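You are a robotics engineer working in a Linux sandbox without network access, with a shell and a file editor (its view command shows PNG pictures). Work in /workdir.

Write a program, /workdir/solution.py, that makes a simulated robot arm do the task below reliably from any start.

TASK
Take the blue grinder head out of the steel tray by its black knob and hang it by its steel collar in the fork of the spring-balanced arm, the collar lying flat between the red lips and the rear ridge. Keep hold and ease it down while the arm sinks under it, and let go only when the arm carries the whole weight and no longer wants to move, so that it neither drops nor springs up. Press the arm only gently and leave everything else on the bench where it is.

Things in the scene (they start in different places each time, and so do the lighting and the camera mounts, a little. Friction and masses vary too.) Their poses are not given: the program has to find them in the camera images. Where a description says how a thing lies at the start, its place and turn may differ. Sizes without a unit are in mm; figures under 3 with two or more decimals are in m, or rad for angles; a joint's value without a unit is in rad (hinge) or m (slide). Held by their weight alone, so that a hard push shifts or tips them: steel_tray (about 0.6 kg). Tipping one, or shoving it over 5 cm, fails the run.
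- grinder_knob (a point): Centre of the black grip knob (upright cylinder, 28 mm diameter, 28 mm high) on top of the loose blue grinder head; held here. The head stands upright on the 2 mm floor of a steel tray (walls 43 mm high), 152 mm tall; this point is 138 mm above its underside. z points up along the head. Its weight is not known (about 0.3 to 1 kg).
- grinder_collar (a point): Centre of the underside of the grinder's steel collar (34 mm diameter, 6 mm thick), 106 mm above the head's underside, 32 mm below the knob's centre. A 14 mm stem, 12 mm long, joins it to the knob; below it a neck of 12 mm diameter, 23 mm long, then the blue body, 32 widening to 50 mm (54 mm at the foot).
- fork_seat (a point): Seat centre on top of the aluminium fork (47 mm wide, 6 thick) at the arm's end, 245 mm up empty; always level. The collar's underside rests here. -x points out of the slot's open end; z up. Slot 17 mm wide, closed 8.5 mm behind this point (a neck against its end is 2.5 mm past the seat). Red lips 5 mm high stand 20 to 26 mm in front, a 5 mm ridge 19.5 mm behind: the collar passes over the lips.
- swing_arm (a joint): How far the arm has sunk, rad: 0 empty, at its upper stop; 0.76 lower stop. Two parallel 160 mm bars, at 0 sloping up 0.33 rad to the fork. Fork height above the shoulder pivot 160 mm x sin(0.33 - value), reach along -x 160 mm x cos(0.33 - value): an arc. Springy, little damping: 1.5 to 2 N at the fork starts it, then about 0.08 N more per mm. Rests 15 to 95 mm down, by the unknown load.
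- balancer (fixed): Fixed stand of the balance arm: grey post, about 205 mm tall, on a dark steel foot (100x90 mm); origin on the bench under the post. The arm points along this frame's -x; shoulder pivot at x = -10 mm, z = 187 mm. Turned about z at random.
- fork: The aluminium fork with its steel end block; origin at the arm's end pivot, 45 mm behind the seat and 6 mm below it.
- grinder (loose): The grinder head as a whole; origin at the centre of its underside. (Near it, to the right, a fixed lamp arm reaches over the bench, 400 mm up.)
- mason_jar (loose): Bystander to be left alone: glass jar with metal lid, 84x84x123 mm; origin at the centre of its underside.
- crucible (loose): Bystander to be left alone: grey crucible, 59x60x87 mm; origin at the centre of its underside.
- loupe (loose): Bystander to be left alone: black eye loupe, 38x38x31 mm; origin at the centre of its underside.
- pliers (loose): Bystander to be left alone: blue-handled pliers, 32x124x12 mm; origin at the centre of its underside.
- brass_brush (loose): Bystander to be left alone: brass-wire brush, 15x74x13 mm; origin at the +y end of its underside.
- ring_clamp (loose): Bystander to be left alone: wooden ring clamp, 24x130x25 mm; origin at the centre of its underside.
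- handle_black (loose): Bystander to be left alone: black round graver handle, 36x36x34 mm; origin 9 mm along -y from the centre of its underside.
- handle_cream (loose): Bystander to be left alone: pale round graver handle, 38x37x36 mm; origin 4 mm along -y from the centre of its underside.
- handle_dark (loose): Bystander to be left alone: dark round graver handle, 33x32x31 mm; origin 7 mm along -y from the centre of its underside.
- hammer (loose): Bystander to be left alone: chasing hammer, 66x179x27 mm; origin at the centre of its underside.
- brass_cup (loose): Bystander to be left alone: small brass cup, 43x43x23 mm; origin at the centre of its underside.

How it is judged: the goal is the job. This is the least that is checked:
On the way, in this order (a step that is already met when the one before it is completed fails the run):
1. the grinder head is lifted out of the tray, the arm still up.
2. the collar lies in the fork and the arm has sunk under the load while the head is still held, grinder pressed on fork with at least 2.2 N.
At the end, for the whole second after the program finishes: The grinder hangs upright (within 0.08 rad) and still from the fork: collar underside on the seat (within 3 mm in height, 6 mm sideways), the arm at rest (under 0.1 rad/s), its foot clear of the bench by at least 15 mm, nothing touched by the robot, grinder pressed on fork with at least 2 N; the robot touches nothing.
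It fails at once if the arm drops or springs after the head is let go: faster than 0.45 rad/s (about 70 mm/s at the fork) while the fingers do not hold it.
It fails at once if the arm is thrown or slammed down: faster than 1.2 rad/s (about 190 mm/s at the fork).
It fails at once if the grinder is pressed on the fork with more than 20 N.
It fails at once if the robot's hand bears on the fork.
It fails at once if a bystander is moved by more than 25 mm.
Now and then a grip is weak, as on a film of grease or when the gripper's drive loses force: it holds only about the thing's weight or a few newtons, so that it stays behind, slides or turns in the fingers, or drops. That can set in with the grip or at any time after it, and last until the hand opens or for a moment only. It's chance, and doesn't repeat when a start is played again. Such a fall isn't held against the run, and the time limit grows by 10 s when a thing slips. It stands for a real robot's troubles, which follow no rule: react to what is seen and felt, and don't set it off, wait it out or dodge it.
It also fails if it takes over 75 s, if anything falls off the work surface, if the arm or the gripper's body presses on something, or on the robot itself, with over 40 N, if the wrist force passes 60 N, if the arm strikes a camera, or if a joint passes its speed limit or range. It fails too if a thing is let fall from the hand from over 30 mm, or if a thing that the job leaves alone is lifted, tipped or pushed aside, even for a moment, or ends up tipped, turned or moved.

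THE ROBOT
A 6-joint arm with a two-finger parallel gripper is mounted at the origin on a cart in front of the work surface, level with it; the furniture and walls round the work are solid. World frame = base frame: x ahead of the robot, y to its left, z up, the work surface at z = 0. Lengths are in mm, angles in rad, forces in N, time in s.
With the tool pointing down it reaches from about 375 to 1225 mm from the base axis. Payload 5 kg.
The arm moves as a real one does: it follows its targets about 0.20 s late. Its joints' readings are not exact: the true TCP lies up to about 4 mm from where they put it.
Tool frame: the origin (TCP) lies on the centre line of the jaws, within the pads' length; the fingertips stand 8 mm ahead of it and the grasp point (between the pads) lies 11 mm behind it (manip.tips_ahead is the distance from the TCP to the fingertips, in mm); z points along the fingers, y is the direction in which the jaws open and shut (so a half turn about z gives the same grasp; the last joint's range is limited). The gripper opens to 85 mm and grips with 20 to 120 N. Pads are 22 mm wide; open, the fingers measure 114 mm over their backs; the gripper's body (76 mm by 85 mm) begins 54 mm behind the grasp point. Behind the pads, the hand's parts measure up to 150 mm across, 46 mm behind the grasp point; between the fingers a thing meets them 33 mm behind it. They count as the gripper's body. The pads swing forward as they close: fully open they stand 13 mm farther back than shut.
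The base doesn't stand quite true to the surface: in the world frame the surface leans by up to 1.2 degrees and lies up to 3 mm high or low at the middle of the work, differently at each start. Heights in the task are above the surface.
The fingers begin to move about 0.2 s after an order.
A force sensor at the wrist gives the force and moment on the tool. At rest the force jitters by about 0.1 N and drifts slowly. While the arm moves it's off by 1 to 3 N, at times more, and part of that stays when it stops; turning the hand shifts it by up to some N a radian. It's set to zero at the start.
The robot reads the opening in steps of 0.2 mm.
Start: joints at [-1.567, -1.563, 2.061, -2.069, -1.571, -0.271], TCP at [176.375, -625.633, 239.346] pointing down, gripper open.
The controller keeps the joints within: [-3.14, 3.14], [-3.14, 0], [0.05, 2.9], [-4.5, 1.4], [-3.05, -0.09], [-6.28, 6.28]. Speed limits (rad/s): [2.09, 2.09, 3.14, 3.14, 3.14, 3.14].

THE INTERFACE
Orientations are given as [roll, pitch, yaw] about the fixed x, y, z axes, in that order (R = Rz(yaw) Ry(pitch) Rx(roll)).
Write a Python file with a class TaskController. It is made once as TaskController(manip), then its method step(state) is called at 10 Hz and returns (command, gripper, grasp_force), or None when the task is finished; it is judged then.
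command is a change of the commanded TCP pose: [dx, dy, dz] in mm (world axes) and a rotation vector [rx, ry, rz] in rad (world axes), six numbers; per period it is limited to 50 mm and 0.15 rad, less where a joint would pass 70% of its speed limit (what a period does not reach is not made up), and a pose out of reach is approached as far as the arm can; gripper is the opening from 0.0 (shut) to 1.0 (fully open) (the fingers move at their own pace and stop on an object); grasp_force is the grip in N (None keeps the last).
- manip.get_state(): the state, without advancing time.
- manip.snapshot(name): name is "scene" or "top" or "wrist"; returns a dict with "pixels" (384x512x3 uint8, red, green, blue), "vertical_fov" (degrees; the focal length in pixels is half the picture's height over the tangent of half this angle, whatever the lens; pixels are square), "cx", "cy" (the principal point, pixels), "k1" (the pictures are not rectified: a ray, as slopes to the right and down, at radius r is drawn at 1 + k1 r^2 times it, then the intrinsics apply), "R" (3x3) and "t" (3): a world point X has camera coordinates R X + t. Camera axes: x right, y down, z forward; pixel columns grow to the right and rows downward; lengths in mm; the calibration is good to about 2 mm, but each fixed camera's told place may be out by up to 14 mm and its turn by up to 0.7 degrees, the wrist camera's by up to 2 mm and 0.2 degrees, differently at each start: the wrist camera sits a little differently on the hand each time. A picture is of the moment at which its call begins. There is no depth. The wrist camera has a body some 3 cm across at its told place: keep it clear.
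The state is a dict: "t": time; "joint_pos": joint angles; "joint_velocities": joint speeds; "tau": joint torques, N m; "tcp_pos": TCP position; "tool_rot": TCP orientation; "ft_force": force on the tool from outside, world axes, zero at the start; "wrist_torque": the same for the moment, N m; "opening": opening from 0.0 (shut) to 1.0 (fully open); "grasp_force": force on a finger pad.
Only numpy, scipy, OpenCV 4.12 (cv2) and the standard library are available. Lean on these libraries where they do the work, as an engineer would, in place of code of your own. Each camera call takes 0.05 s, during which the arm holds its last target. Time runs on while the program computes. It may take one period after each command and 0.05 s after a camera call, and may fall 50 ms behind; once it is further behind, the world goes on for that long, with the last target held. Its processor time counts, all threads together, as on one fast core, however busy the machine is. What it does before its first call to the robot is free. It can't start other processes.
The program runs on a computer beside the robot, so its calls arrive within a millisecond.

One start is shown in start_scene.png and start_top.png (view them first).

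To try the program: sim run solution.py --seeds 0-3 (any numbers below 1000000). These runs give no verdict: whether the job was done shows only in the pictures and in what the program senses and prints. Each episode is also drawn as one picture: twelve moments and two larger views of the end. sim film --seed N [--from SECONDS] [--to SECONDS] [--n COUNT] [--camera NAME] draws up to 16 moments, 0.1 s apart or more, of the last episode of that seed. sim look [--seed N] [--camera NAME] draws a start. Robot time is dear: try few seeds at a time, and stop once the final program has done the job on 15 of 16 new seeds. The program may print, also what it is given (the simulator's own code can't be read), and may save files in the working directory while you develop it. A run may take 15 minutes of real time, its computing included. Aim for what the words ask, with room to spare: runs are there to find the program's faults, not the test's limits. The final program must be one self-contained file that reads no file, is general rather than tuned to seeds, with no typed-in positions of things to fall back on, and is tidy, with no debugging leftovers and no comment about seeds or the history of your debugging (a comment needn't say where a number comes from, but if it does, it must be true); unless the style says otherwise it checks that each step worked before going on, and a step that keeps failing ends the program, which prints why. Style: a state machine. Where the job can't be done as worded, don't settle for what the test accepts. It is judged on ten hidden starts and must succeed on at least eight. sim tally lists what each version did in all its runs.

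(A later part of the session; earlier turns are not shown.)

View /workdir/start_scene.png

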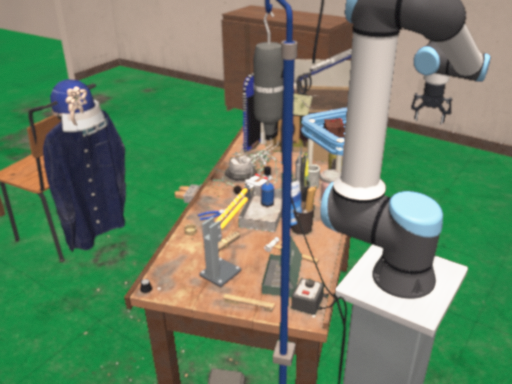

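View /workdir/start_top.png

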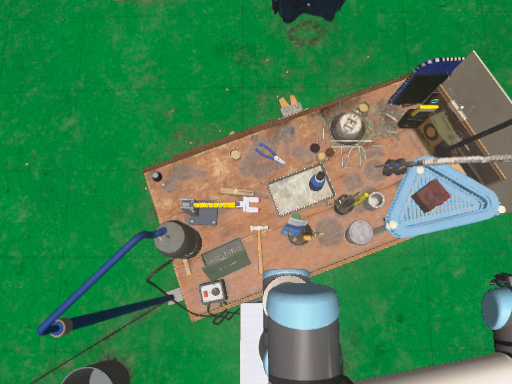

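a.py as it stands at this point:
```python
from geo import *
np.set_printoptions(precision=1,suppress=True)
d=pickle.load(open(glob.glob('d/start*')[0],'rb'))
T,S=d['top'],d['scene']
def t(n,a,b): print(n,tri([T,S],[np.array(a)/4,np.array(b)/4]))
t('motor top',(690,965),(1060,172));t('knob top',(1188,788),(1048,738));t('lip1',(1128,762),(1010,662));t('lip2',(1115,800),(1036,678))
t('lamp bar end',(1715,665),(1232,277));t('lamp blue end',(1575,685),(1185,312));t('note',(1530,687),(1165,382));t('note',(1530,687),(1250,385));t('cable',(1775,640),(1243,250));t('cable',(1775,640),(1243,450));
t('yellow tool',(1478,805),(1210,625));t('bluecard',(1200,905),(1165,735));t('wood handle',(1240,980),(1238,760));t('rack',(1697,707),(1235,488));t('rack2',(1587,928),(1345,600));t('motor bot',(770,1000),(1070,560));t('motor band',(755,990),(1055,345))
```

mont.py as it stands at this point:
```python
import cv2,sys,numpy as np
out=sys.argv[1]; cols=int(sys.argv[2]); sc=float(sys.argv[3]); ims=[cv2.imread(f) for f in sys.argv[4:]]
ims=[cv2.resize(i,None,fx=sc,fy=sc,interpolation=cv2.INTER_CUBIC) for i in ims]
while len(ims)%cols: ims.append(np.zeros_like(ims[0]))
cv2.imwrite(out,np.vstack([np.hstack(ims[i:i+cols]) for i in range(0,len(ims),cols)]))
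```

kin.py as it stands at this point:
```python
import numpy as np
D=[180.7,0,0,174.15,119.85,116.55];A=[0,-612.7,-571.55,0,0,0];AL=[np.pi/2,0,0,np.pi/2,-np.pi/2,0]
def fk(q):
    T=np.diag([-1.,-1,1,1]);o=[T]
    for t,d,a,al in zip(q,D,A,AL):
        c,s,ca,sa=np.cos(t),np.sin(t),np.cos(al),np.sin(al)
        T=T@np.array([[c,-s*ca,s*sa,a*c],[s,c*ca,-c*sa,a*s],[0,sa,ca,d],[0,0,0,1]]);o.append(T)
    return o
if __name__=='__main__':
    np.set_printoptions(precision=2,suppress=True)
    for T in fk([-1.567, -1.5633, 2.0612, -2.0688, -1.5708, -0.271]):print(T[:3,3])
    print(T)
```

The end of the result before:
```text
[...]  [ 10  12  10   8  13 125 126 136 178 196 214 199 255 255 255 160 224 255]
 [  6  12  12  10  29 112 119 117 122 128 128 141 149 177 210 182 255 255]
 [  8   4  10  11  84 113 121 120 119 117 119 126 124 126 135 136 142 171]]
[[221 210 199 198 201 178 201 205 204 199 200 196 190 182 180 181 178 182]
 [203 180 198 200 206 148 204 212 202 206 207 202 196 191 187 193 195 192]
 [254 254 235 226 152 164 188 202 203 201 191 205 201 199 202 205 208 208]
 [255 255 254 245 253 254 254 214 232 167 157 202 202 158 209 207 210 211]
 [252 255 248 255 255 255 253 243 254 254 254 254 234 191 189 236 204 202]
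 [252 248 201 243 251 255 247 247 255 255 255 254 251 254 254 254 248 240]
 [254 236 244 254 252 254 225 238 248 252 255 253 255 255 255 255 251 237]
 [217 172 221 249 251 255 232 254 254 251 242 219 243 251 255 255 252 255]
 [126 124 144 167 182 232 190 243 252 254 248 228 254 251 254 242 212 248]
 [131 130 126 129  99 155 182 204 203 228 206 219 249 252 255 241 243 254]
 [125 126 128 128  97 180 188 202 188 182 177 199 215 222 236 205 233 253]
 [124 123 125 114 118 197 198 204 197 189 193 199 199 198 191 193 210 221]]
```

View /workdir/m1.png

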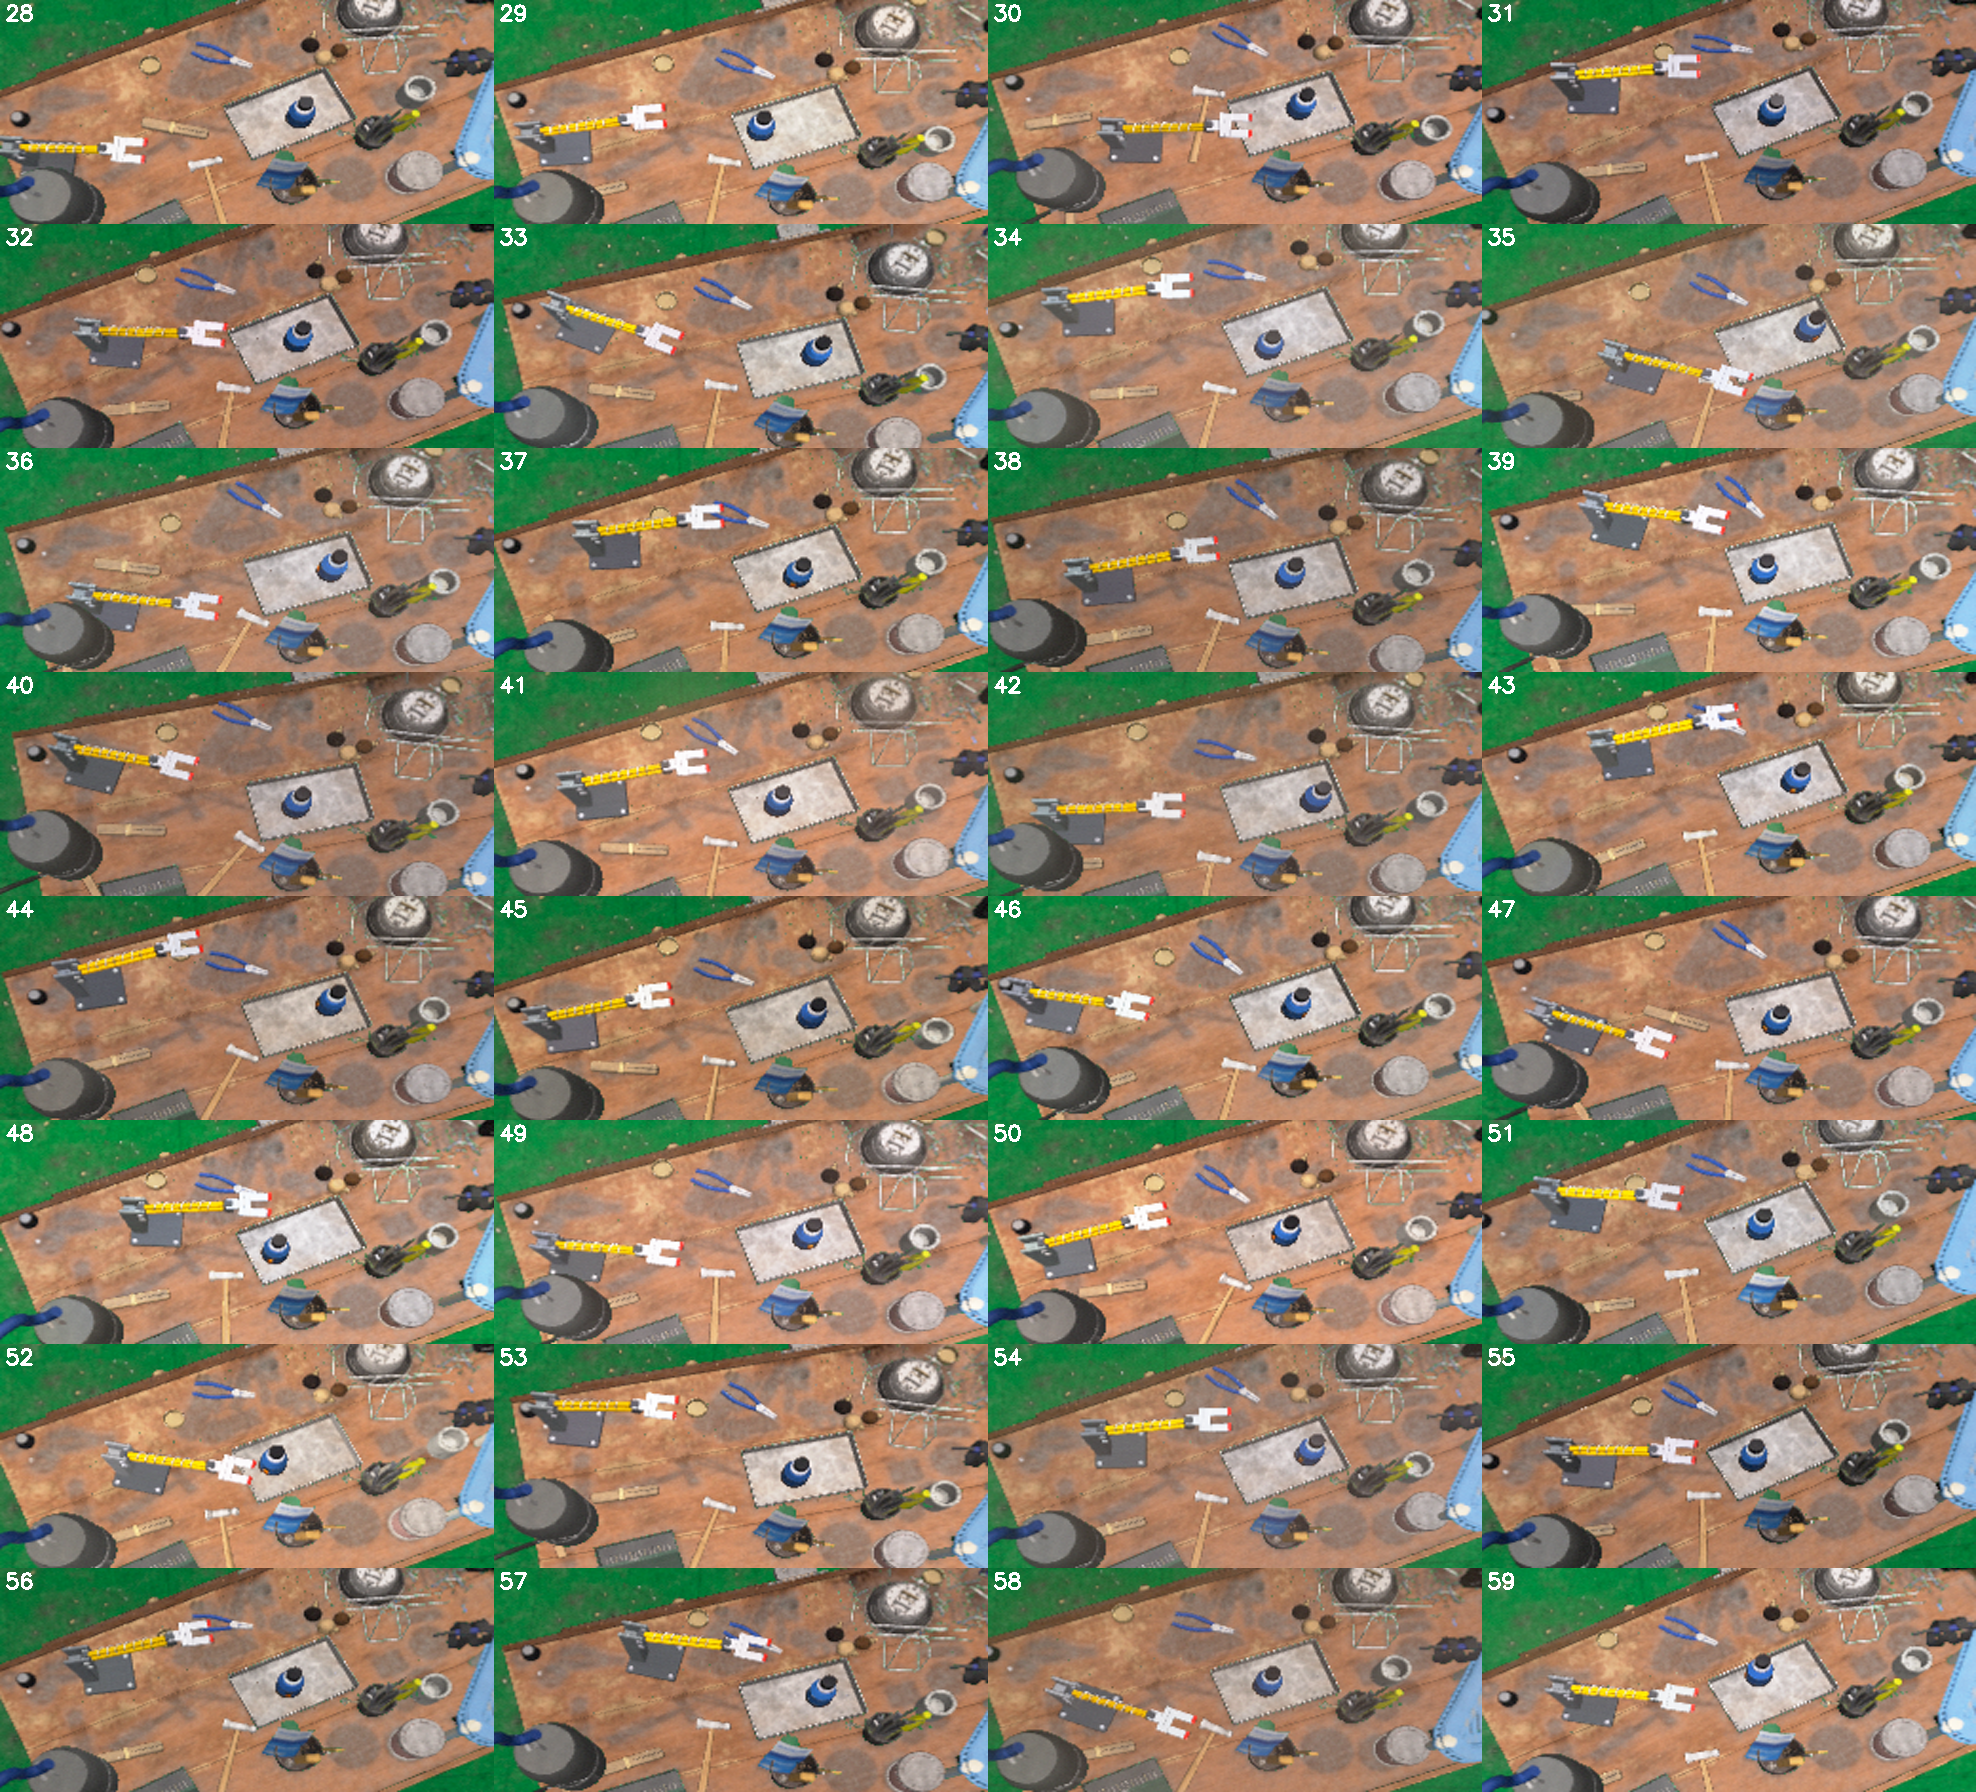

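```bash
cd /workdir; cat > percep.py <<'E'
import cv2
import numpy as np
from scipy import ndimage
from scipy.optimize import least_squares

UP = np.array([0.0, 0.0, 1.0])
KNOB_R, KNOB_H, KNOB_Z = 14.0, 28.0, 140.0
SEAT_Z, LIP_H, LIP_AHEAD, PRONG_MID = 245.0, 5.0, 23.0, 16.0
BAR, BAR_SLOPE, SEAT_AHEAD, PIVOT_Z = 160.0, 0.33, 45.0, 187.0

def level(angle):
    """Horizontal unit vector with this heading."""
    return np.array([np.cos(angle), np.sin(angle), 0.0])

class Picture:
    """One snapshot with its camera model."""

    def __init__(self, shot):
        self.rgb = shot["pixels"]
        self.R, self.t = np.asarray(shot["R"]), np.asarray(shot["t"])
        self.eye = -self.R.T @ self.t
        self.focal = self.rgb.shape[0] / 2 / np.tan(np.radians(shot["vertical_fov"]) / 2)
        self.K = np.array([[self.focal, 0, shot["cx"]], [0, self.focal, shot["cy"]], [0, 0, 1]])
        self.k1 = shot["k1"]
        self.hue, self.sat, self.val = cv2.split(cv2.cvtColor(self.rgb, cv2.COLOR_RGB2HSV))

    def project(self, points):
        local = np.asarray(points) @ self.R.T + self.t
        slope = local[..., :2] / local[..., 2:]
        slope = slope * (1 + self.k1 * (slope ** 2).sum(-1, keepdims=True))
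        return slope * self.focal + self.K[:2, 2]

    def at_height(self, pixels, z):
        """Where the rays through these pixels meet a level plane."""
        pixels = np.asarray(pixels, float)
        slope = cv2.undistortPoints(pixels.reshape(-1, 1, 2), self.K, np.array([self.k1, 0, 0, 0]))
        rays = cv2.convertPointsToHomogeneous(slope)[:, 0] @ self.R
        points = self.eye + rays * ((z - self.eye[2]) / rays[:, 2:])
        return points.reshape(pixels.shape[:-1] + (3,))

    def sample(self, image, points):
        uv = self.project(points)
        return ndimage.map_coordinates(image, [uv[..., 1], uv[..., 0]], output=float, order=1)

    def colour(self, name):
        h, s, v = self.hue, self.sat, self.val
        if name == "yellow":
            return (h > 19) & (h < 33) & (s > 170) & (v > 170)
        if name == "red":
            return ((h < 6) | (h > 172)) & (s > 110) & (v > 130)
        if name == "blue":
            return (h > 100) & (h < 118) & (s > 110) & (v > 70)
        if name == "black":
            return (v < 105) & (s < 90)
        return (v > 190) & (s < 45)


def blobs(mask, least):
    """Pixel lists (column, row) of the connected parts of a mask."""
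    count, labels, stats, _ = cv2.connectedComponentsWithStats(mask.astype(np.uint8))
    return [np.argwhere(labels == i)[:, ::-1] for i in range(1, count)
            if stats[i, cv2.CC_STAT_AREA] >= least]


def spot_fork(pic):
    """Rough seat and outward heading: a long yellow bar with red lips beyond one end."""
    yellow = cv2.morphologyEx(pic.colour("yellow").astype(np.uint8), cv2.MORPH_CLOSE, np.ones((5, 5)))
    red = pic.at_height(np.argwhere(pic.colour("red"))[:, ::-1], SEAT_Z + LIP_H)
    for pixels in sorted(blobs(yellow, 60), key=len, reverse=True):
        bar = pic.at_height(pixels, (PIVOT_Z + SEAT_Z) / 2)
        middle = bar.mean(0)
        axis = np.linalg.svd(bar - middle, full_matrices=False)[2][0]
        if not 90 < np.ptp(bar @ axis) < 190:
            continue
        for out in (axis, -axis):
            along, across = (red - middle) @ out, (red - middle) @ np.cross(UP, out)
            lips = red[(along > 110) & (along < 175) & (abs(across) < 45)]
            spread = lips @ np.cross(UP, out)
            if len(lips) < 4 or np.ptp(spread) < 20:
                continue
            left = spread > (spread.min() + spread.max()) / 2
            front = (lips[left].mean(0) + lips[~left].mean(0)) / 2
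            heading = np.arctan2(*(front - middle)[1::-1])
            return front - LIP_AHEAD * level(heading) - LIP_H * UP, heading
    return None


def spot_head(pic):
    """Rough knob centre: a black disc over a bright collar and a blue body."""
    blue, black = pic.colour("blue").astype(float), pic.colour("black").astype(float)
    top = KNOB_Z + KNOB_H / 2
    spots = pic.at_height(np.argwhere(black * ndimage.maximum_filter(blue, 17) > 0)[:, ::-1], top)
    if not len(spots):
        return None
    away = np.arctan2(*(spots - pic.eye).T[1::-1])
    def ring(radius, drop, angles):
        turn = away[:, None] + angles
        offset = np.stack([radius * np.cos(turn), radius * np.sin(turn), np.full_like(turn, -drop)], -1)
        return spots[:, None] + offset
    around = np.linspace(0, 2 * np.pi, 12, endpoint=False)
    near_side = np.pi + np.linspace(-1.5, 1.5, 9)
    score = (pic.sample(black, ring(9, 0, around)).mean(1)
             * (1 - pic.sample(black, ring(20, 0, around)).mean(1))
             * pic.sample(blue, ring(21, 92, near_side)).mean(1))
    best = np.argmax(score)
    return (spots[best] - KNOB_H / 2 * UP, score[best], score[np.linalg.norm(spots-spots[best],axis=1)>40].max())
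E
cat > a.py <<'E'
from percep import *
import pickle,glob,time
np.set_printoptions(precision=1,suppress=True)
d=pickle.load(open(glob.glob('d/start*')[0],'rb'))
res=[]
for s in range(60):
    sh=dict(d['top']);sh['pixels']=cv2.imread(f'looks/top_{s}.png')[:,:,::-1].copy()
    t=time.time();p=Picture(sh);f=spot_fork(p);h=spot_head(p)
    print(s,f and (f[0],round(f[1],2)),h[0],round(h[1],2),round(h[2],2),round(time.time()-t,2), f and np.linalg.norm((f[0]+23*level(f[1])-h[0])[:2]).round());res.append((f,h))
pickle.dump(res,open('d/dist.pkl','wb'))
E
python3 a.py; python3 mont.py m2.png 2 1.5 looks/top_{10,33,40,28}.png
```

View /workdir/m2.png

```text
0 (array([520.7,  44.6, 245. ]), np.float64(-1.86)) [529.1 -34.6 140. ] 0.99 0.49 0.03 59.0
1 (array([528.9, 156.1, 245. ]), np.float64(-1.75)) [606.8 -56.8 140. ] 1.0 0.48 0.02 207.0
2 (array([518.2, 171.9, 245. ]), np.float64(-1.44)) [583.3 -19.6 140. ] 0.87 0.26 0.02 180.0
3 (array([690.1,  72.5, 245. ]), np.float64(-1.32)) [553.1   0.9 140. ] 0.86 0.42 0.02 151.0
4 (array([523.4, 207.8, 245. ]), np.float64(-1.82)) [562.5 -62.  140. ] 0.99 0.3 0.03 251.0
5 (array([502.7,  26.7, 245. ]), np.float64(-1.47)) [559.7 -12.4 140. ] 0.58 0.28 0.02 57.0
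6 (array([568.4,  57.3, 245. ]), np.float64(-1.76)) [610.4 -40.3 140. ] 0.62 0.19 0.03 88.0
7 (array([455.8,  38.8, 245. ]), np.float64(-1.84)) [579.9 -26.2 140. ] 0.91 0.21 0.03 137.0
8 (array([474.4,  76.4, 245. ]), np.float64(-1.75)) [596.2 -83.  140. ] 0.92 0.26 0.02 186.0
9 (array([588.8, 168.2, 245. ]), np.float64(-1.66)) [579.  -98.9 140. ] 0.94 0.25 0.03 244.0
10 (array([482. , 130.2, 245. ]), np.float64(-1.3)) [586.8 -16.4 140. ] 0.86 0.57 0.02 159.0
11 (array([545.5,  73. , 245. ]), np.float64(-1.92)) [538.6 -84.2 140. ] 0.93 0.3 0.02 136.0
12 (array([520.7, 137.9, 245. ]), np.float64(-1.59)) [546.1 -21.9 140. ] 0.93 0.25 0.03 139.0
13 (array([591.8, 161. , 245. ]), np.float64(-1.75)) [569.9  -9.4 140. ] 0.77 0.3 0.03 149.0
14 (array([555.5, 126.2, 245. ]), np.float64(-1.48)) [525.1 -90.3 140. ] 0.98 0.42 0.02 196.0
15 (array([563.9, 107.6, 245. ]), np.float64(-1.94)) [162.8 754.9 140. ] 0.27 0.24 0.03 776.0
16 (array([460.5, 201.1, 245. ]), np.float64(-1.79)) [566.  -45.6 140. ] 0.98 0.36 0.03 250.0
17 (array([463.7,  58.3, 245. ]), np.float64(-1.65)) [569.5 -35.8 140. ] 0.69 0.16 0.03 129.0
18 (array([605.4,  76.1, 245. ]), np.float64(-1.92)) [593.1 -59.7 140. ] 0.94 0.23 0.02 114.0
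19 (array([474.1, 209.4, 245. ]), np.float64(-1.81)) [552.9 -12.2 140. ] 1.0 0.28 0.02 216.0
20 (array([500.8,  53.4, 245. ]), np.float64(-1.6)) [596.8 -36.6 140. ] 0.95 0.27 0.02 118.0
21 (array([500.3, 124.6, 245. ]), np.float64(-1.89)) [576.2 -49.2 140. ] 0.77 0.27 0.03 173.0
22 (array([525.7, 203.4, 245. ]), np.float64(-1.85)) [625.3  42.6 140. ] 0.91 0.25 0.02 175.0
23 (array([472.7, 251.8, 245. ]), np.float64(-1.81)) [586.2 -66.1 140. ] 0.97 0.26 0.02 318.0
24 (array([610.5,  75. , 245. ]), np.float64(-1.43)) [566.  -45.6 140. ] 0.79 0.22 0.02 109.0
25 (array([504.1, 226.8, 245. ]), np.float64(-1.61)) [600.  -53.3 140. ] 0.59 0.23 0.03 275.0
26 (array([536.1, 210.1, 245. ]), np.float64(-1.69)) [542.8 -12.  140. ] 0.82 0.22 0.02 199.0
27 (array([659.2,  52.9, 245. ]), np.float64(-1.56)) [560.  14. 140.] 0.98 0.49 0.03 101.0
28 (array([459.7, 240.3, 245. ]), np.float64(-1.65)) [569.3 -52.3 140. ] 0.99 0.31 0.03 292.0
29 (array([523.7, 200. , 245. ]), np.float64(-1.47)) [536.4  14.5 140. ] 0.96 0.26 0.02 163.0
30 (array([505.5,  52.6, 245. ]), np.float64(-1.59)) [589.5 -76.1 140. ] 0.91 0.45 0.03 135.0
31 (array([622.6, 125. , 245. ]), np.float64(-1.56)) [ 631.6 -595.   140. ] 0.32 0.26 0.03 697.0
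32 (array([536.4, 112.6, 245. ]), np.float64(-1.68)) [569.4 -45.7 140. ] 0.92 0.25 0.03 140.0
33 (array([526.9, 176.6, 245. ]), np.float64(-1.99)) [535.2 -90.7 140. ] 1.0 0.49 0.04 247.0
34 (array([632.6, 145.1, 245. ]), np.float64(-1.51)) [552.9 -15.5 140. ] 0.66 0.47 0.03 160.0
35 (array([444.6,  47. , 245. ]), np.float64(-1.9)) [ 595.9 -106.2  140. ] 0.65 0.2 0.02 206.0
36 (array([443.3, 123. , 245. ]), np.float64(-1.73)) [ 558.5 -111.3  140. ] 0.89 0.27 0.03 243.0
37 (array([617.3, 105.8, 245. ]), np.float64(-1.5)) [542.3 -58.  140. ] 0.96 0.23 0.02 160.0
38 (array([552.2, 105.2, 245. ]), np.float64(-1.44)) [542.3 -54.7 140. ] 0.97 0.25 0.03 138.0
39 (array([610.7,  80.4, 245. ]), np.float64(-1.81)) [549.5 -15.4 140. ] 1.0 0.28 0.02 92.0
40 (array([568.3, 161.2, 245. ]), np.float64(-1.84)) [532.4 -44.6 140. ] 0.93 0.26 0.03 186.0
41 (array([575.3, 130.8, 245. ]), np.float64(-1.43)) [536.  -21.7 140. ] 0.84 0.27 0.02 137.0
42 (array([491.3, 159.1, 245. ]), np.float64(-1.58)) [ 541.7 -100.8  140. ] 0.7 0.21 0.03 242.0
43 (array([665.8,  59.5, 245. ]), np.float64(-1.4)) [582.6 -75.9 140. ] 0.83 0.22 0.02 142.0
44 (array([661.5, 152.2, 245. ]), np.float64(-1.37)) [ 585.6 -109.1  140. ] 0.96 0.35 0.03 252.0
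45 (array([557.2, 189.5, 245. ]), np.float64(-1.42)) [555.5 -81.5 140. ] 0.95 0.26 0.02 248.0
46 (array([536.6, 213.1, 245. ]), np.float64(-1.79)) [579.4 -65.9 140. ] 0.96 0.26 0.03 261.0
47 (array([465.2, 169.9, 245. ]), np.float64(-1.94)) [542.5 -38.3 140. ] 0.99 0.26 0.03 205.0
48 (array([585.4,  39. , 245. ]), np.float64(-1.6)) [532.8  -5.2 140. ] 0.86 0.34 0.02 56.0
49 (array([492.9, 174.2, 245. ]), np.float64(-1.71)) [569.  -78.7 140. ] 0.79 0.25 0.02 243.0
50 (array([564.3, 186.3, 245. ]), np.float64(-1.35)) [572.8 -45.8 140. ] 0.95 0.26 0.02 210.0
51 (array([602.8, 153.5, 245. ]), np.float64(-1.71)) [586.9  -9.8 140. ] 0.98 0.25 0.03 141.0
52 (array([504.4,  69. , 245. ]), np.float64(-1.79)) [559.8   0.8 140. ] 0.94 0.47 0.03 76.0
53 (array([631.8, 182.2, 245. ]), np.float64(-1.67)) [532.3 -51.1 140. ] 0.97 0.37 0.03 232.0
54 (array([603.8,  84.6, 245. ]), np.float64(-1.53)) [585.8 -92.6 140. ] 0.64 0.17 0.02 155.0
55 (array([541.7, 130.9, 245. ]), np.float64(-1.65)) [573.4   3.8 140. ] 0.97 0.29 0.03 109.0
56 (array([626.1, 134.4, 245. ]), np.float64(-1.4)) [566.2 -29.1 140. ] 0.92 0.39 0.03 155.0
57 (array([595.3,  32.6, 245. ]), np.float64(-1.78)) [ 545.1 -100.9  140. ] 0.99 0.27 0.03 120.0
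58 (array([449.8, 146.8, 245. ]), np.float64(-1.94)) [569.8 -12.7 140. ] 0.63 0.23 0.03 189.0
59 (array([496.7, 131.7, 245. ]), np.float64(-1.73)) [593.7 -10.  140. ] 0.95 0.32 0.03 156.0
```

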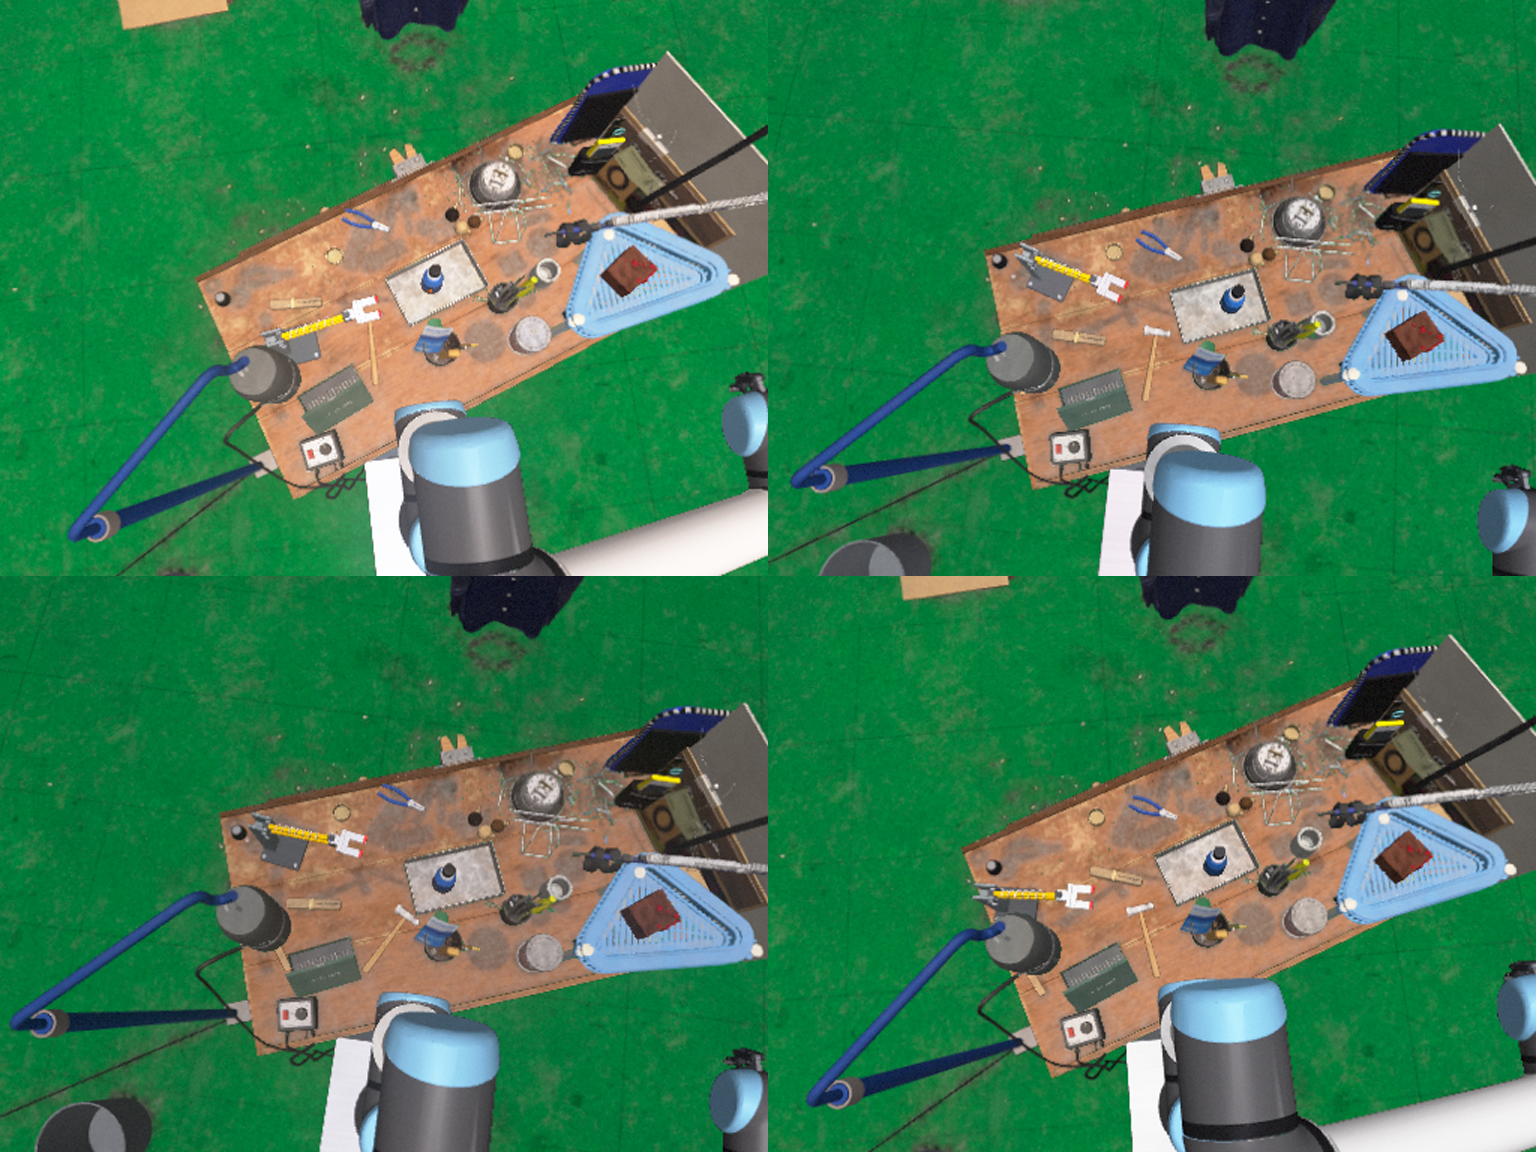

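```bash
cd /workdir; sed -i 's/return (v < 105) & (s < 90)/return (v < 135) \& (s < 90)/' percep.py; cat > a.py <<'E'
from percep import *
import pickle,glob,time
np.set_printoptions(precision=1,suppress=True)
d=pickle.load(open(glob.glob('d/start*')[0],'rb'))
res=[];sift=cv2.SIFT_create(contrastThreshold=.02);g0=cv2.imread('looks/top_0.png');m=np.zeros((384,512),np.uint8);cv2.fillPoly(m,[np.array([[140,172],[415,80],[390,245],[190,330]])],255)
k0,d0=sift.detectAndCompute(g0,m)
for s in range(60):
    im=cv2.imread(f'looks/top_{s}.png');k,dd=sift.detectAndCompute(im,None)
    mm=[a for a,b in cv2.BFMatcher().knnMatch(d0,dd,2) if a.distance<.75*b.distance]
    H,_=cv2.estimateAffine2D(np.float32([k[a.trainIdx].pt for a in mm]),np.float32([k0[a.queryIdx].pt for a in mm]))
    sh=dict(d['top']);sh['pixels']=im[:,:,::-1].copy();p=Picture(sh);h0=spot_head(p)
    sh['pixels']=cv2.warpAffine(im,H,(512,384),flags=cv2.INTER_NEAREST)[:,:,::-1].copy()
    p=Picture(sh);f=spot_fork(p);h=spot_head(p)
    print(s,f and (f[0],round(f[1],2)),h[0],round(h0[1],2),round(h0[2],2), f and np.linalg.norm((f[0]+23*level(f[1])-h[0])[:2]).round());res.append((f,h))
pickle.dump(res,open('d/dist.pkl','wb'))
E
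python3 a.py | sed 's/np.float64//;s/array//'
cat > clr.py <<'E'
import numpy as np,pickle
from kin import *
from percep import level,UP
TL=164.5
def hand(psi,th):
    h=level(psi);z=np.sin(th)*h-np.cos(th)*UP;x=np.cos(th)*h+np.sin(th)*UP
    return np.c_[x,np.cross(z,x),z]
def links(p,R):
    z=R[:,2];w=p-z*(TL+116.55);r=np.hypot(*w[:2]);q1=np.arctan2(w[1],w[0])-np.arcsin(174.15/r)
    a=level(q1);l=np.cross(UP,a);j5=np.cross(l,z);j5/=np.linalg.norm(j5)
    if j5@a<0:j5=-j5
    f4=w-119.85*j5;f3=f4-174.15*l;sh=UP*180.7;v=f3-sh;L=np.linalg.norm(v)
    an=np.arctan2(v[2],v@a)+np.arccos((612.7**2+L*L-571.55**2)/(2*612.7*L));el=sh+612.7*(np.cos(an)*a+np.sin(an)*UP)
    cam=p+R@[78,-18,-134]
    return dict(upper=(sh+176*l,el+176*l,60),elbow=(el+190*l,el+20*l,62),fore=(el+39*l,f3+39*l,45),w1=(f3+15*l,f4,47),w2=(f4-25*j5,w,47),w3=(w-25*z,w+100*z,47),grip=(p-z*170,p-z*90,45),cam=(cam,cam,22),fing=(p-z*60,p,30))
OB=dict(motor=([325,234,500],[325,234,900],47),motorlow=([325,234,440],[325,234,500],20),lamp=([530,-275,420],[545,-700,500],30),note=([535,-270,300],[535,-270,420],30),cable=([548,-401,450],[548,-401,1200],8),rack=([570,-450,180],[400,-357,180],35),rack2=([400,-357,180],[440,-720,180],35),card=([415,-50,0],[415,-50,150],30))
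S=np.linspace(0,1,25)[:,None]
def clear(p,R,ob=OB):
    best=(1e9,)
    for n,(a,b,r) in links(p,R).items():
        P=a+S*(b-a)
        for m,(c,d,rr) in ob.items():
            c,d=np.array(c,float),np.array(d,float);t=np.clip((P-c)@(d-c)/((d-c)@(d-c)),0,1)
            x=np.linalg.norm(P-c-t[:,None]*(d-c),axis=1).min()-r-rr
            if x<best[0]:best=(round(x),n,m)
    return best
if __name__=='__main__':
    res=pickle.load(open('d/dist.pkl','rb'))
    for th in(0,15,20,25,30):
      for off in (0,30,45,60,90):
        out=[]
        for s,(f,h) in enumerate(res):
            if not f: continue
            R=hand(f[1]+np.pi+np.radians(off),np.radians(th))
            out.append((min(clear(f[0]+UP*dz+level(f[1])*dx,R) for dx,dz in((0,30),(0,-65),(60,30))),s))
        print(th,off,sorted(out)[:4])
E
python3 clr.py
```

```text
0 (([520.7,  44.6, 245. ]), (-1.86)) [529.1 -34.6 140. ] 0.99 0.43 59.0
1 (([504.2, 134.8, 245. ]), (-1.76)) [575.8 -79.  140. ] 1.0 0.47 206.0
2 (([503.9, 162.9, 245. ]), (-1.46)) [566.2 -35.7 140. ] 0.84 0.25 186.0
3 (([676. ,  66.3, 245. ]), (-1.33)) [539.5  -5.3 140. ] 0.93 0.35 150.0
4 (([543.3, 187.3, 245. ]), (-1.89)) [565.6 -85.2 140. ] 0.98 0.27 252.0
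5 (([497.3,  11.7, 245. ]), (-1.51)) [552.7 -28.7 140. ] 0.58 0.28 57.0
6 (([550.8,  43.9, 245. ]), (-1.7)) [596.5 -59.8 140. ] 0.65 0.17 94.0
7 (([435.9,   6.2, 245. ]), (-1.85)) [555.7 -65.1 140. ] 0.9 0.21 135.0
8 (([473.1,  60.6, 245. ]), (-1.84)) [ 582.2 -109.   140. ] 0.92 0.26 187.0
9 (([574.5, 176.1, 245. ]), (-1.58)) [582.4 -95.8 140. ] 0.87 0.26 249.0
10 (([476.6, 103.6, 245. ]), (-1.42)) [562.5 -55.4 140. ] 0.81 0.46 159.0
11 (([557.5,  65.3, 245. ]), (-1.9)) [551.9 -94.6 140. ] 0.92 0.28 138.0
12 (([513.8, 119.7, 245. ]), (-1.57)) [539.1 -44.8 140. ] 0.93 0.22 144.0
13 (([566.7, 157.9, 245. ]), (-1.77)) [539.4 -15.2 140. ] 0.8 0.28 152.0
14 (([564.9, 113.8, 245. ]), (-1.48)) [ 531.6 -103.7  140. ] 1.0 0.35 198.0
15 (([556.5, 104.4, 245. ]), (-1.89)) [555.5 -81.5 140. ] 0.83 0.27 164.0
16 (([441.6, 195.1, 245. ]), (-1.76)) [552.4 -51.8 140. ] 0.97 0.39 252.0
17 (([442.8,  49.6, 245. ]), (-1.67)) [545.8 -45.  140. ] 0.73 0.26 127.0
18 (([599.4,  78.1, 245. ]), (-1.87)) [593. -63. 140.] 0.9 0.3 119.0
19 (([470.9, 197.3, 245. ]), (-1.81)) [546.  -31.8 140. ] 1.0 0.27 222.0
20 (([488.6,  27.9, 245. ]), (-1.62)) [582.7 -69.3 140. ] 0.85 0.53 121.0
21 (([506.4, 102.4, 245. ]), (-1.89)) [586.1 -76.  140. ] 0.67 0.29 179.0
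22 (([528. , 197.5, 245. ]), (-1.82)) [635.6  35.7 140. ] 0.86 0.27 180.0
23 (([467.8, 228.6, 245. ]), (-1.87)) [ 558.5 -104.7  140. ] 0.97 0.22 326.0
24 (([591.2,  75.3, 245. ]), (-1.43)) [545.8 -45.  140. ] 0.8 0.2 109.0
25 (([499.5, 206.4, 245. ]), (-1.69)) [572.3 -85.4 140. ] 0.69 0.2 279.0
26 (([526.5, 195.8, 245. ]), (-1.65)) [542.6 -31.7 140. ] 0.84 0.25 205.0
27 (([640.6,  22.2, 245. ]), (-1.58)) [532.7 -15.  140. ] 0.98 0.45 109.0
28 (([467.2, 214.7, 245. ]), (-1.73)) [552.  -84.7 140. ] 0.99 0.3 290.0
29 (([529.5, 192.3, 245. ]), (-1.46)) [549.7   1.  140. ] 0.9 0.25 169.0
30 (([489.7,  45.6, 245. ]), (-1.57)) [575.7 -85.6 140. ] 0.92 0.43 138.0
31 (([617.5,  95.5, 245. ]), (-1.64)) [555.7 -58.5 140. ] 0.87 0.6 144.0
32 (([534.4,  89.6, 245. ]), (-1.74)) [552.2 -74.8 140. ] 0.89 0.23 143.0
33 (([532.6, 178.9, 245. ]), (-1.9)) [568.9 -91.9 140. ] 0.99 0.44 253.0
34 (([610.5, 129.8, 245. ]), (-1.54)) [525.8 -31.2 140. ] 0.69 0.44 162.0
35 (([436.1,  31.9, 245. ]), (-1.93)) [ 585.4 -125.7  140. ] 0.56 0.18 208.0
36 (([445.5, 120.1, 245. ]), (-1.69)) [ 572.  -111.9  140. ] 0.85 0.25 246.0
37 (([620.8,  96.5, 245. ]), (-1.52)) [542.1 -67.9 140. ] 0.97 0.22 162.0
38 (([556.3, 104.3, 245. ]), (-1.34)) [562.5 -58.7 140. ] 0.94 0.24 141.0
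39 (([591.8,  87.1, 245. ]), (-1.73)) [536.1 -15.1 140. ] 1.0 0.25 95.0
40 (([557. , 171.2, 245. ]), (-1.7)) [549.2 -41.8 140. ] 0.94 0.22 190.0
41 (([591.1, 118.4, 245. ]), (-1.43)) [552.6 -38.6 140. ] 0.81 0.25 141.0
42 (([495.5, 141.3, 245. ]), (-1.51)) [ 565.1 -124.8  140. ] 0.64 0.18 253.0
43 (([651. ,  44.4, 245. ]), (-1.42)) [565.5 -91.8 140. ] 0.83 0.22 144.0
44 (([654.2, 155.1, 245. ]), (-1.33)) [ 578.8 -112.2  140. ] 0.88 0.29 258.0
45 (([566.8, 171.5, 245. ]), (-1.44)) [ 561.9 -104.9  140. ] 0.95 0.35 254.0
46 (([521.4, 212.9, 245. ]), (-1.81)) [559.  -68.5 140. ] 0.96 0.26 263.0
47 (([445.6, 165.8, 245. ]), (-1.88)) [535.8 -38.1 140. ] 0.98 0.26 206.0
48 (([589.9,  24.7, 245. ]), (-1.65)) [536.1 -15.1 140. ] 0.86 0.31 55.0
49 (([485.8, 171.3, 245. ]), (-1.67)) [572.4 -78.8 140. ] 0.78 0.26 244.0
50 (([561.1, 180.2, 245. ]), (-1.35)) [569.3 -55.6 140. ] 0.94 0.24 213.0
51 (([591.3, 117.3, 245. ]), (-1.78)) [559.3 -45.4 140. ] 0.98 0.28 143.0
52 (([496.3,  52. , 245. ]), (-1.85)) [549.4 -22.  140. ] 0.94 0.41 79.0
53 (([605.9, 204.9, 245. ]), (-1.51)) [539.  -48.1 140. ] 0.97 0.35 240.0
54 (([601.3,  63.1, 245. ]), (-1.57)) [ 575.4 -115.3  140. ] 0.72 0.17 158.0
55 (([541.2, 100.8, 245. ]), (-1.78)) [552.7 -28.7 140. ] 0.97 0.38 108.0
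56 (([628.3, 102.3, 245. ]), (-1.5)) [552.4 -58.4 140. ] 0.94 0.32 158.0
57 (([611.9,  40.1, 245. ]), (-1.71)) [572.2 -98.7 140. ] 0.99 0.25 122.0
58 (([433.7, 114.1, 245. ]), (-1.92)) [552.4 -51.8 140. ] 0.74 0.22 192.0
59 (([508.7, 107.2, 245. ]), (-1.85)) [586.5 -42.9 140. ] 0.88 0.33 153.0
0 0 [((-72, 'w2', 'motor'), 23), ((-63, 'w2', 'motor'), 28), ((-50, 'w2', 'motor'), 16), ((-50, 'w2', 'motor'), 19)]
0 30 [((-72, 'w2', 'motor'), 23), ((-63, 'w2', 'motor'), 28), ((-50, 'w2', 'motor'), 16), ((-50, 'w2', 'motor'), 19)]
0 45 [((-72, 'w2', 'motor'), 23), ((-63, 'w2', 'motor'), 28), ((-50, 'w2', 'motor'), 16), ((-50, 'w2', 'motor'), 19)]
0 60 [((-72, 'w2', 'motor'), 23), ((-63, 'w2', 'motor'), 28), ((-50, 'w2', 'motor'), 16), ((-50, 'w2', 'motor'), 19)]
0 90 [((-72, 'w2', 'motor'), 23), ((-63, 'w2', 'motor'), 28), ((-50, 'w2', 'motor'), 16), ((-50, 'w2', 'motor'), 19)]
15 0 [((-23, 'w2', 'motor'), 23), ((-12, 'w2', 'motor'), 28), ((-4, 'w2', 'motor'), 25), ((-4, 'w2', 'motor'), 46)]
15 30 [((-21, 'w2', 'motor'), 23), ((-11, 'w2', 'motor'), 28), ((-1, 'w2', 'motor'), 16), ((1, 'w2', 'motor'), 19)]
15 45 [((-19, 'w2', 'motor'), 23), ((-10, 'w2', 'motor'), 28), ((-5, 'w2', 'motor'), 16), ((3, 'w2', 'motor'), 19)]
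15 60 [((-17, 'w2', 'motor'), 23), ((-10, 'w2', 'motor'), 16), ((-9, 'w2', 'motor'), 28), ((4, 'w2', 'motor'), 19)]
15 90 [((-21, 'w2', 'motor'), 16), ((-14, 'w2', 'motor'), 23), ((-11, 'w2', 'motor'), 28), ((0, 'w2', 'motor'), 19)]
20 0 [((-7, 'w1', 'motor'), 23), ((4, 'w2', 'motor'), 28), ((7, 'fing', 'card'), 7), ((9, 'w2', 'motor'), 46)]
20 30 [((-4, 'w2', 'motor'), 23), ((7, 'fing', 'card'), 7), ((7, 'w2', 'motor'), 28), ((14, 'w2', 'motor'), 16)]
20 45 [((0, 'w2', 'motor'), 23), ((7, 'fing', 'card'), 7), ((11, 'w2', 'motor'), 28), ((12, 'w2', 'motor'), 16)]
20 60 [((5, 'w2', 'motor'), 23), ((7, 'fing', 'card'), 7), ((10, 'w2', 'motor'), 16), ((14, 'w2', 'motor'), 28)]
20 90 [((0, 'w2', 'motor'), 16), ((7, 'fing', 'card'), 7), ((12, 'w2', 'motor'), 23), ((15, 'w2', 'motor'), 28)]
25 0 [((7, 'fing', 'card'), 7), ((9, 'w2', 'motor'), 23), ((19, 'w2', 'motor'), 28), ((23, 'w2', 'motor'), 46)]
25 30 [((7, 'fing', 'card'), 7), ((13, 'w2', 'motor'), 23), ((21, 'w1', 'note'), 27), ((25, 'w2', 'motor'), 28)]
25 45 [((7, 'fing', 'card'), 7), ((19, 'w2', 'motor'), 23), ((30, 'fing', 'card'), 35), ((31, 'w2', 'motor'), 16)]
25 60 [((7, 'fing', 'card'), 7), ((27, 'w2', 'motor'), 23), ((30, 'fing', 'card'), 35), ((31, 'w2', 'motor'), 16)]
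25 90 [((7, 'fing', 'card'), 7), ((24, 'w2', 'motor'), 16), ((30, 'fing', 'card'), 35), ((38, 'w2', 'motor'), 23)]
30 0 [((7, 'fing', 'card'), 7), ((11, 'w1', 'note'), 43), ((20, 'w1', 'lamp'), 27), ((21, 'w1', 'note'), 3)]
30 30 [((7, 'fing', 'card'), 7), ((7, 'w1', 'note'), 27), ((19, 'w1', 'note'), 57), ((22, 'w1', 'note'), 48)]
30 45 [((7, 'fing', 'card'), 7), ((22, 'w1', 'note'), 48), ((26, 'w1', 'note'), 57), ((29, 'fing', 'card'), 35)]
30 60 [((7, 'fing', 'card'), 7), ((23, 'elbow', 'motor'), 3), ((30, 'fing', 'card'), 35), ((36, 'elbow', 'motor'), 44)]
30 90 [((7, 'fing', 'card'), 7), ((19, 'elbow', 'motor'), 3), ((30, 'fing', 'card'), 35), ((34, 'elbow', 'motor'), 44)]
```

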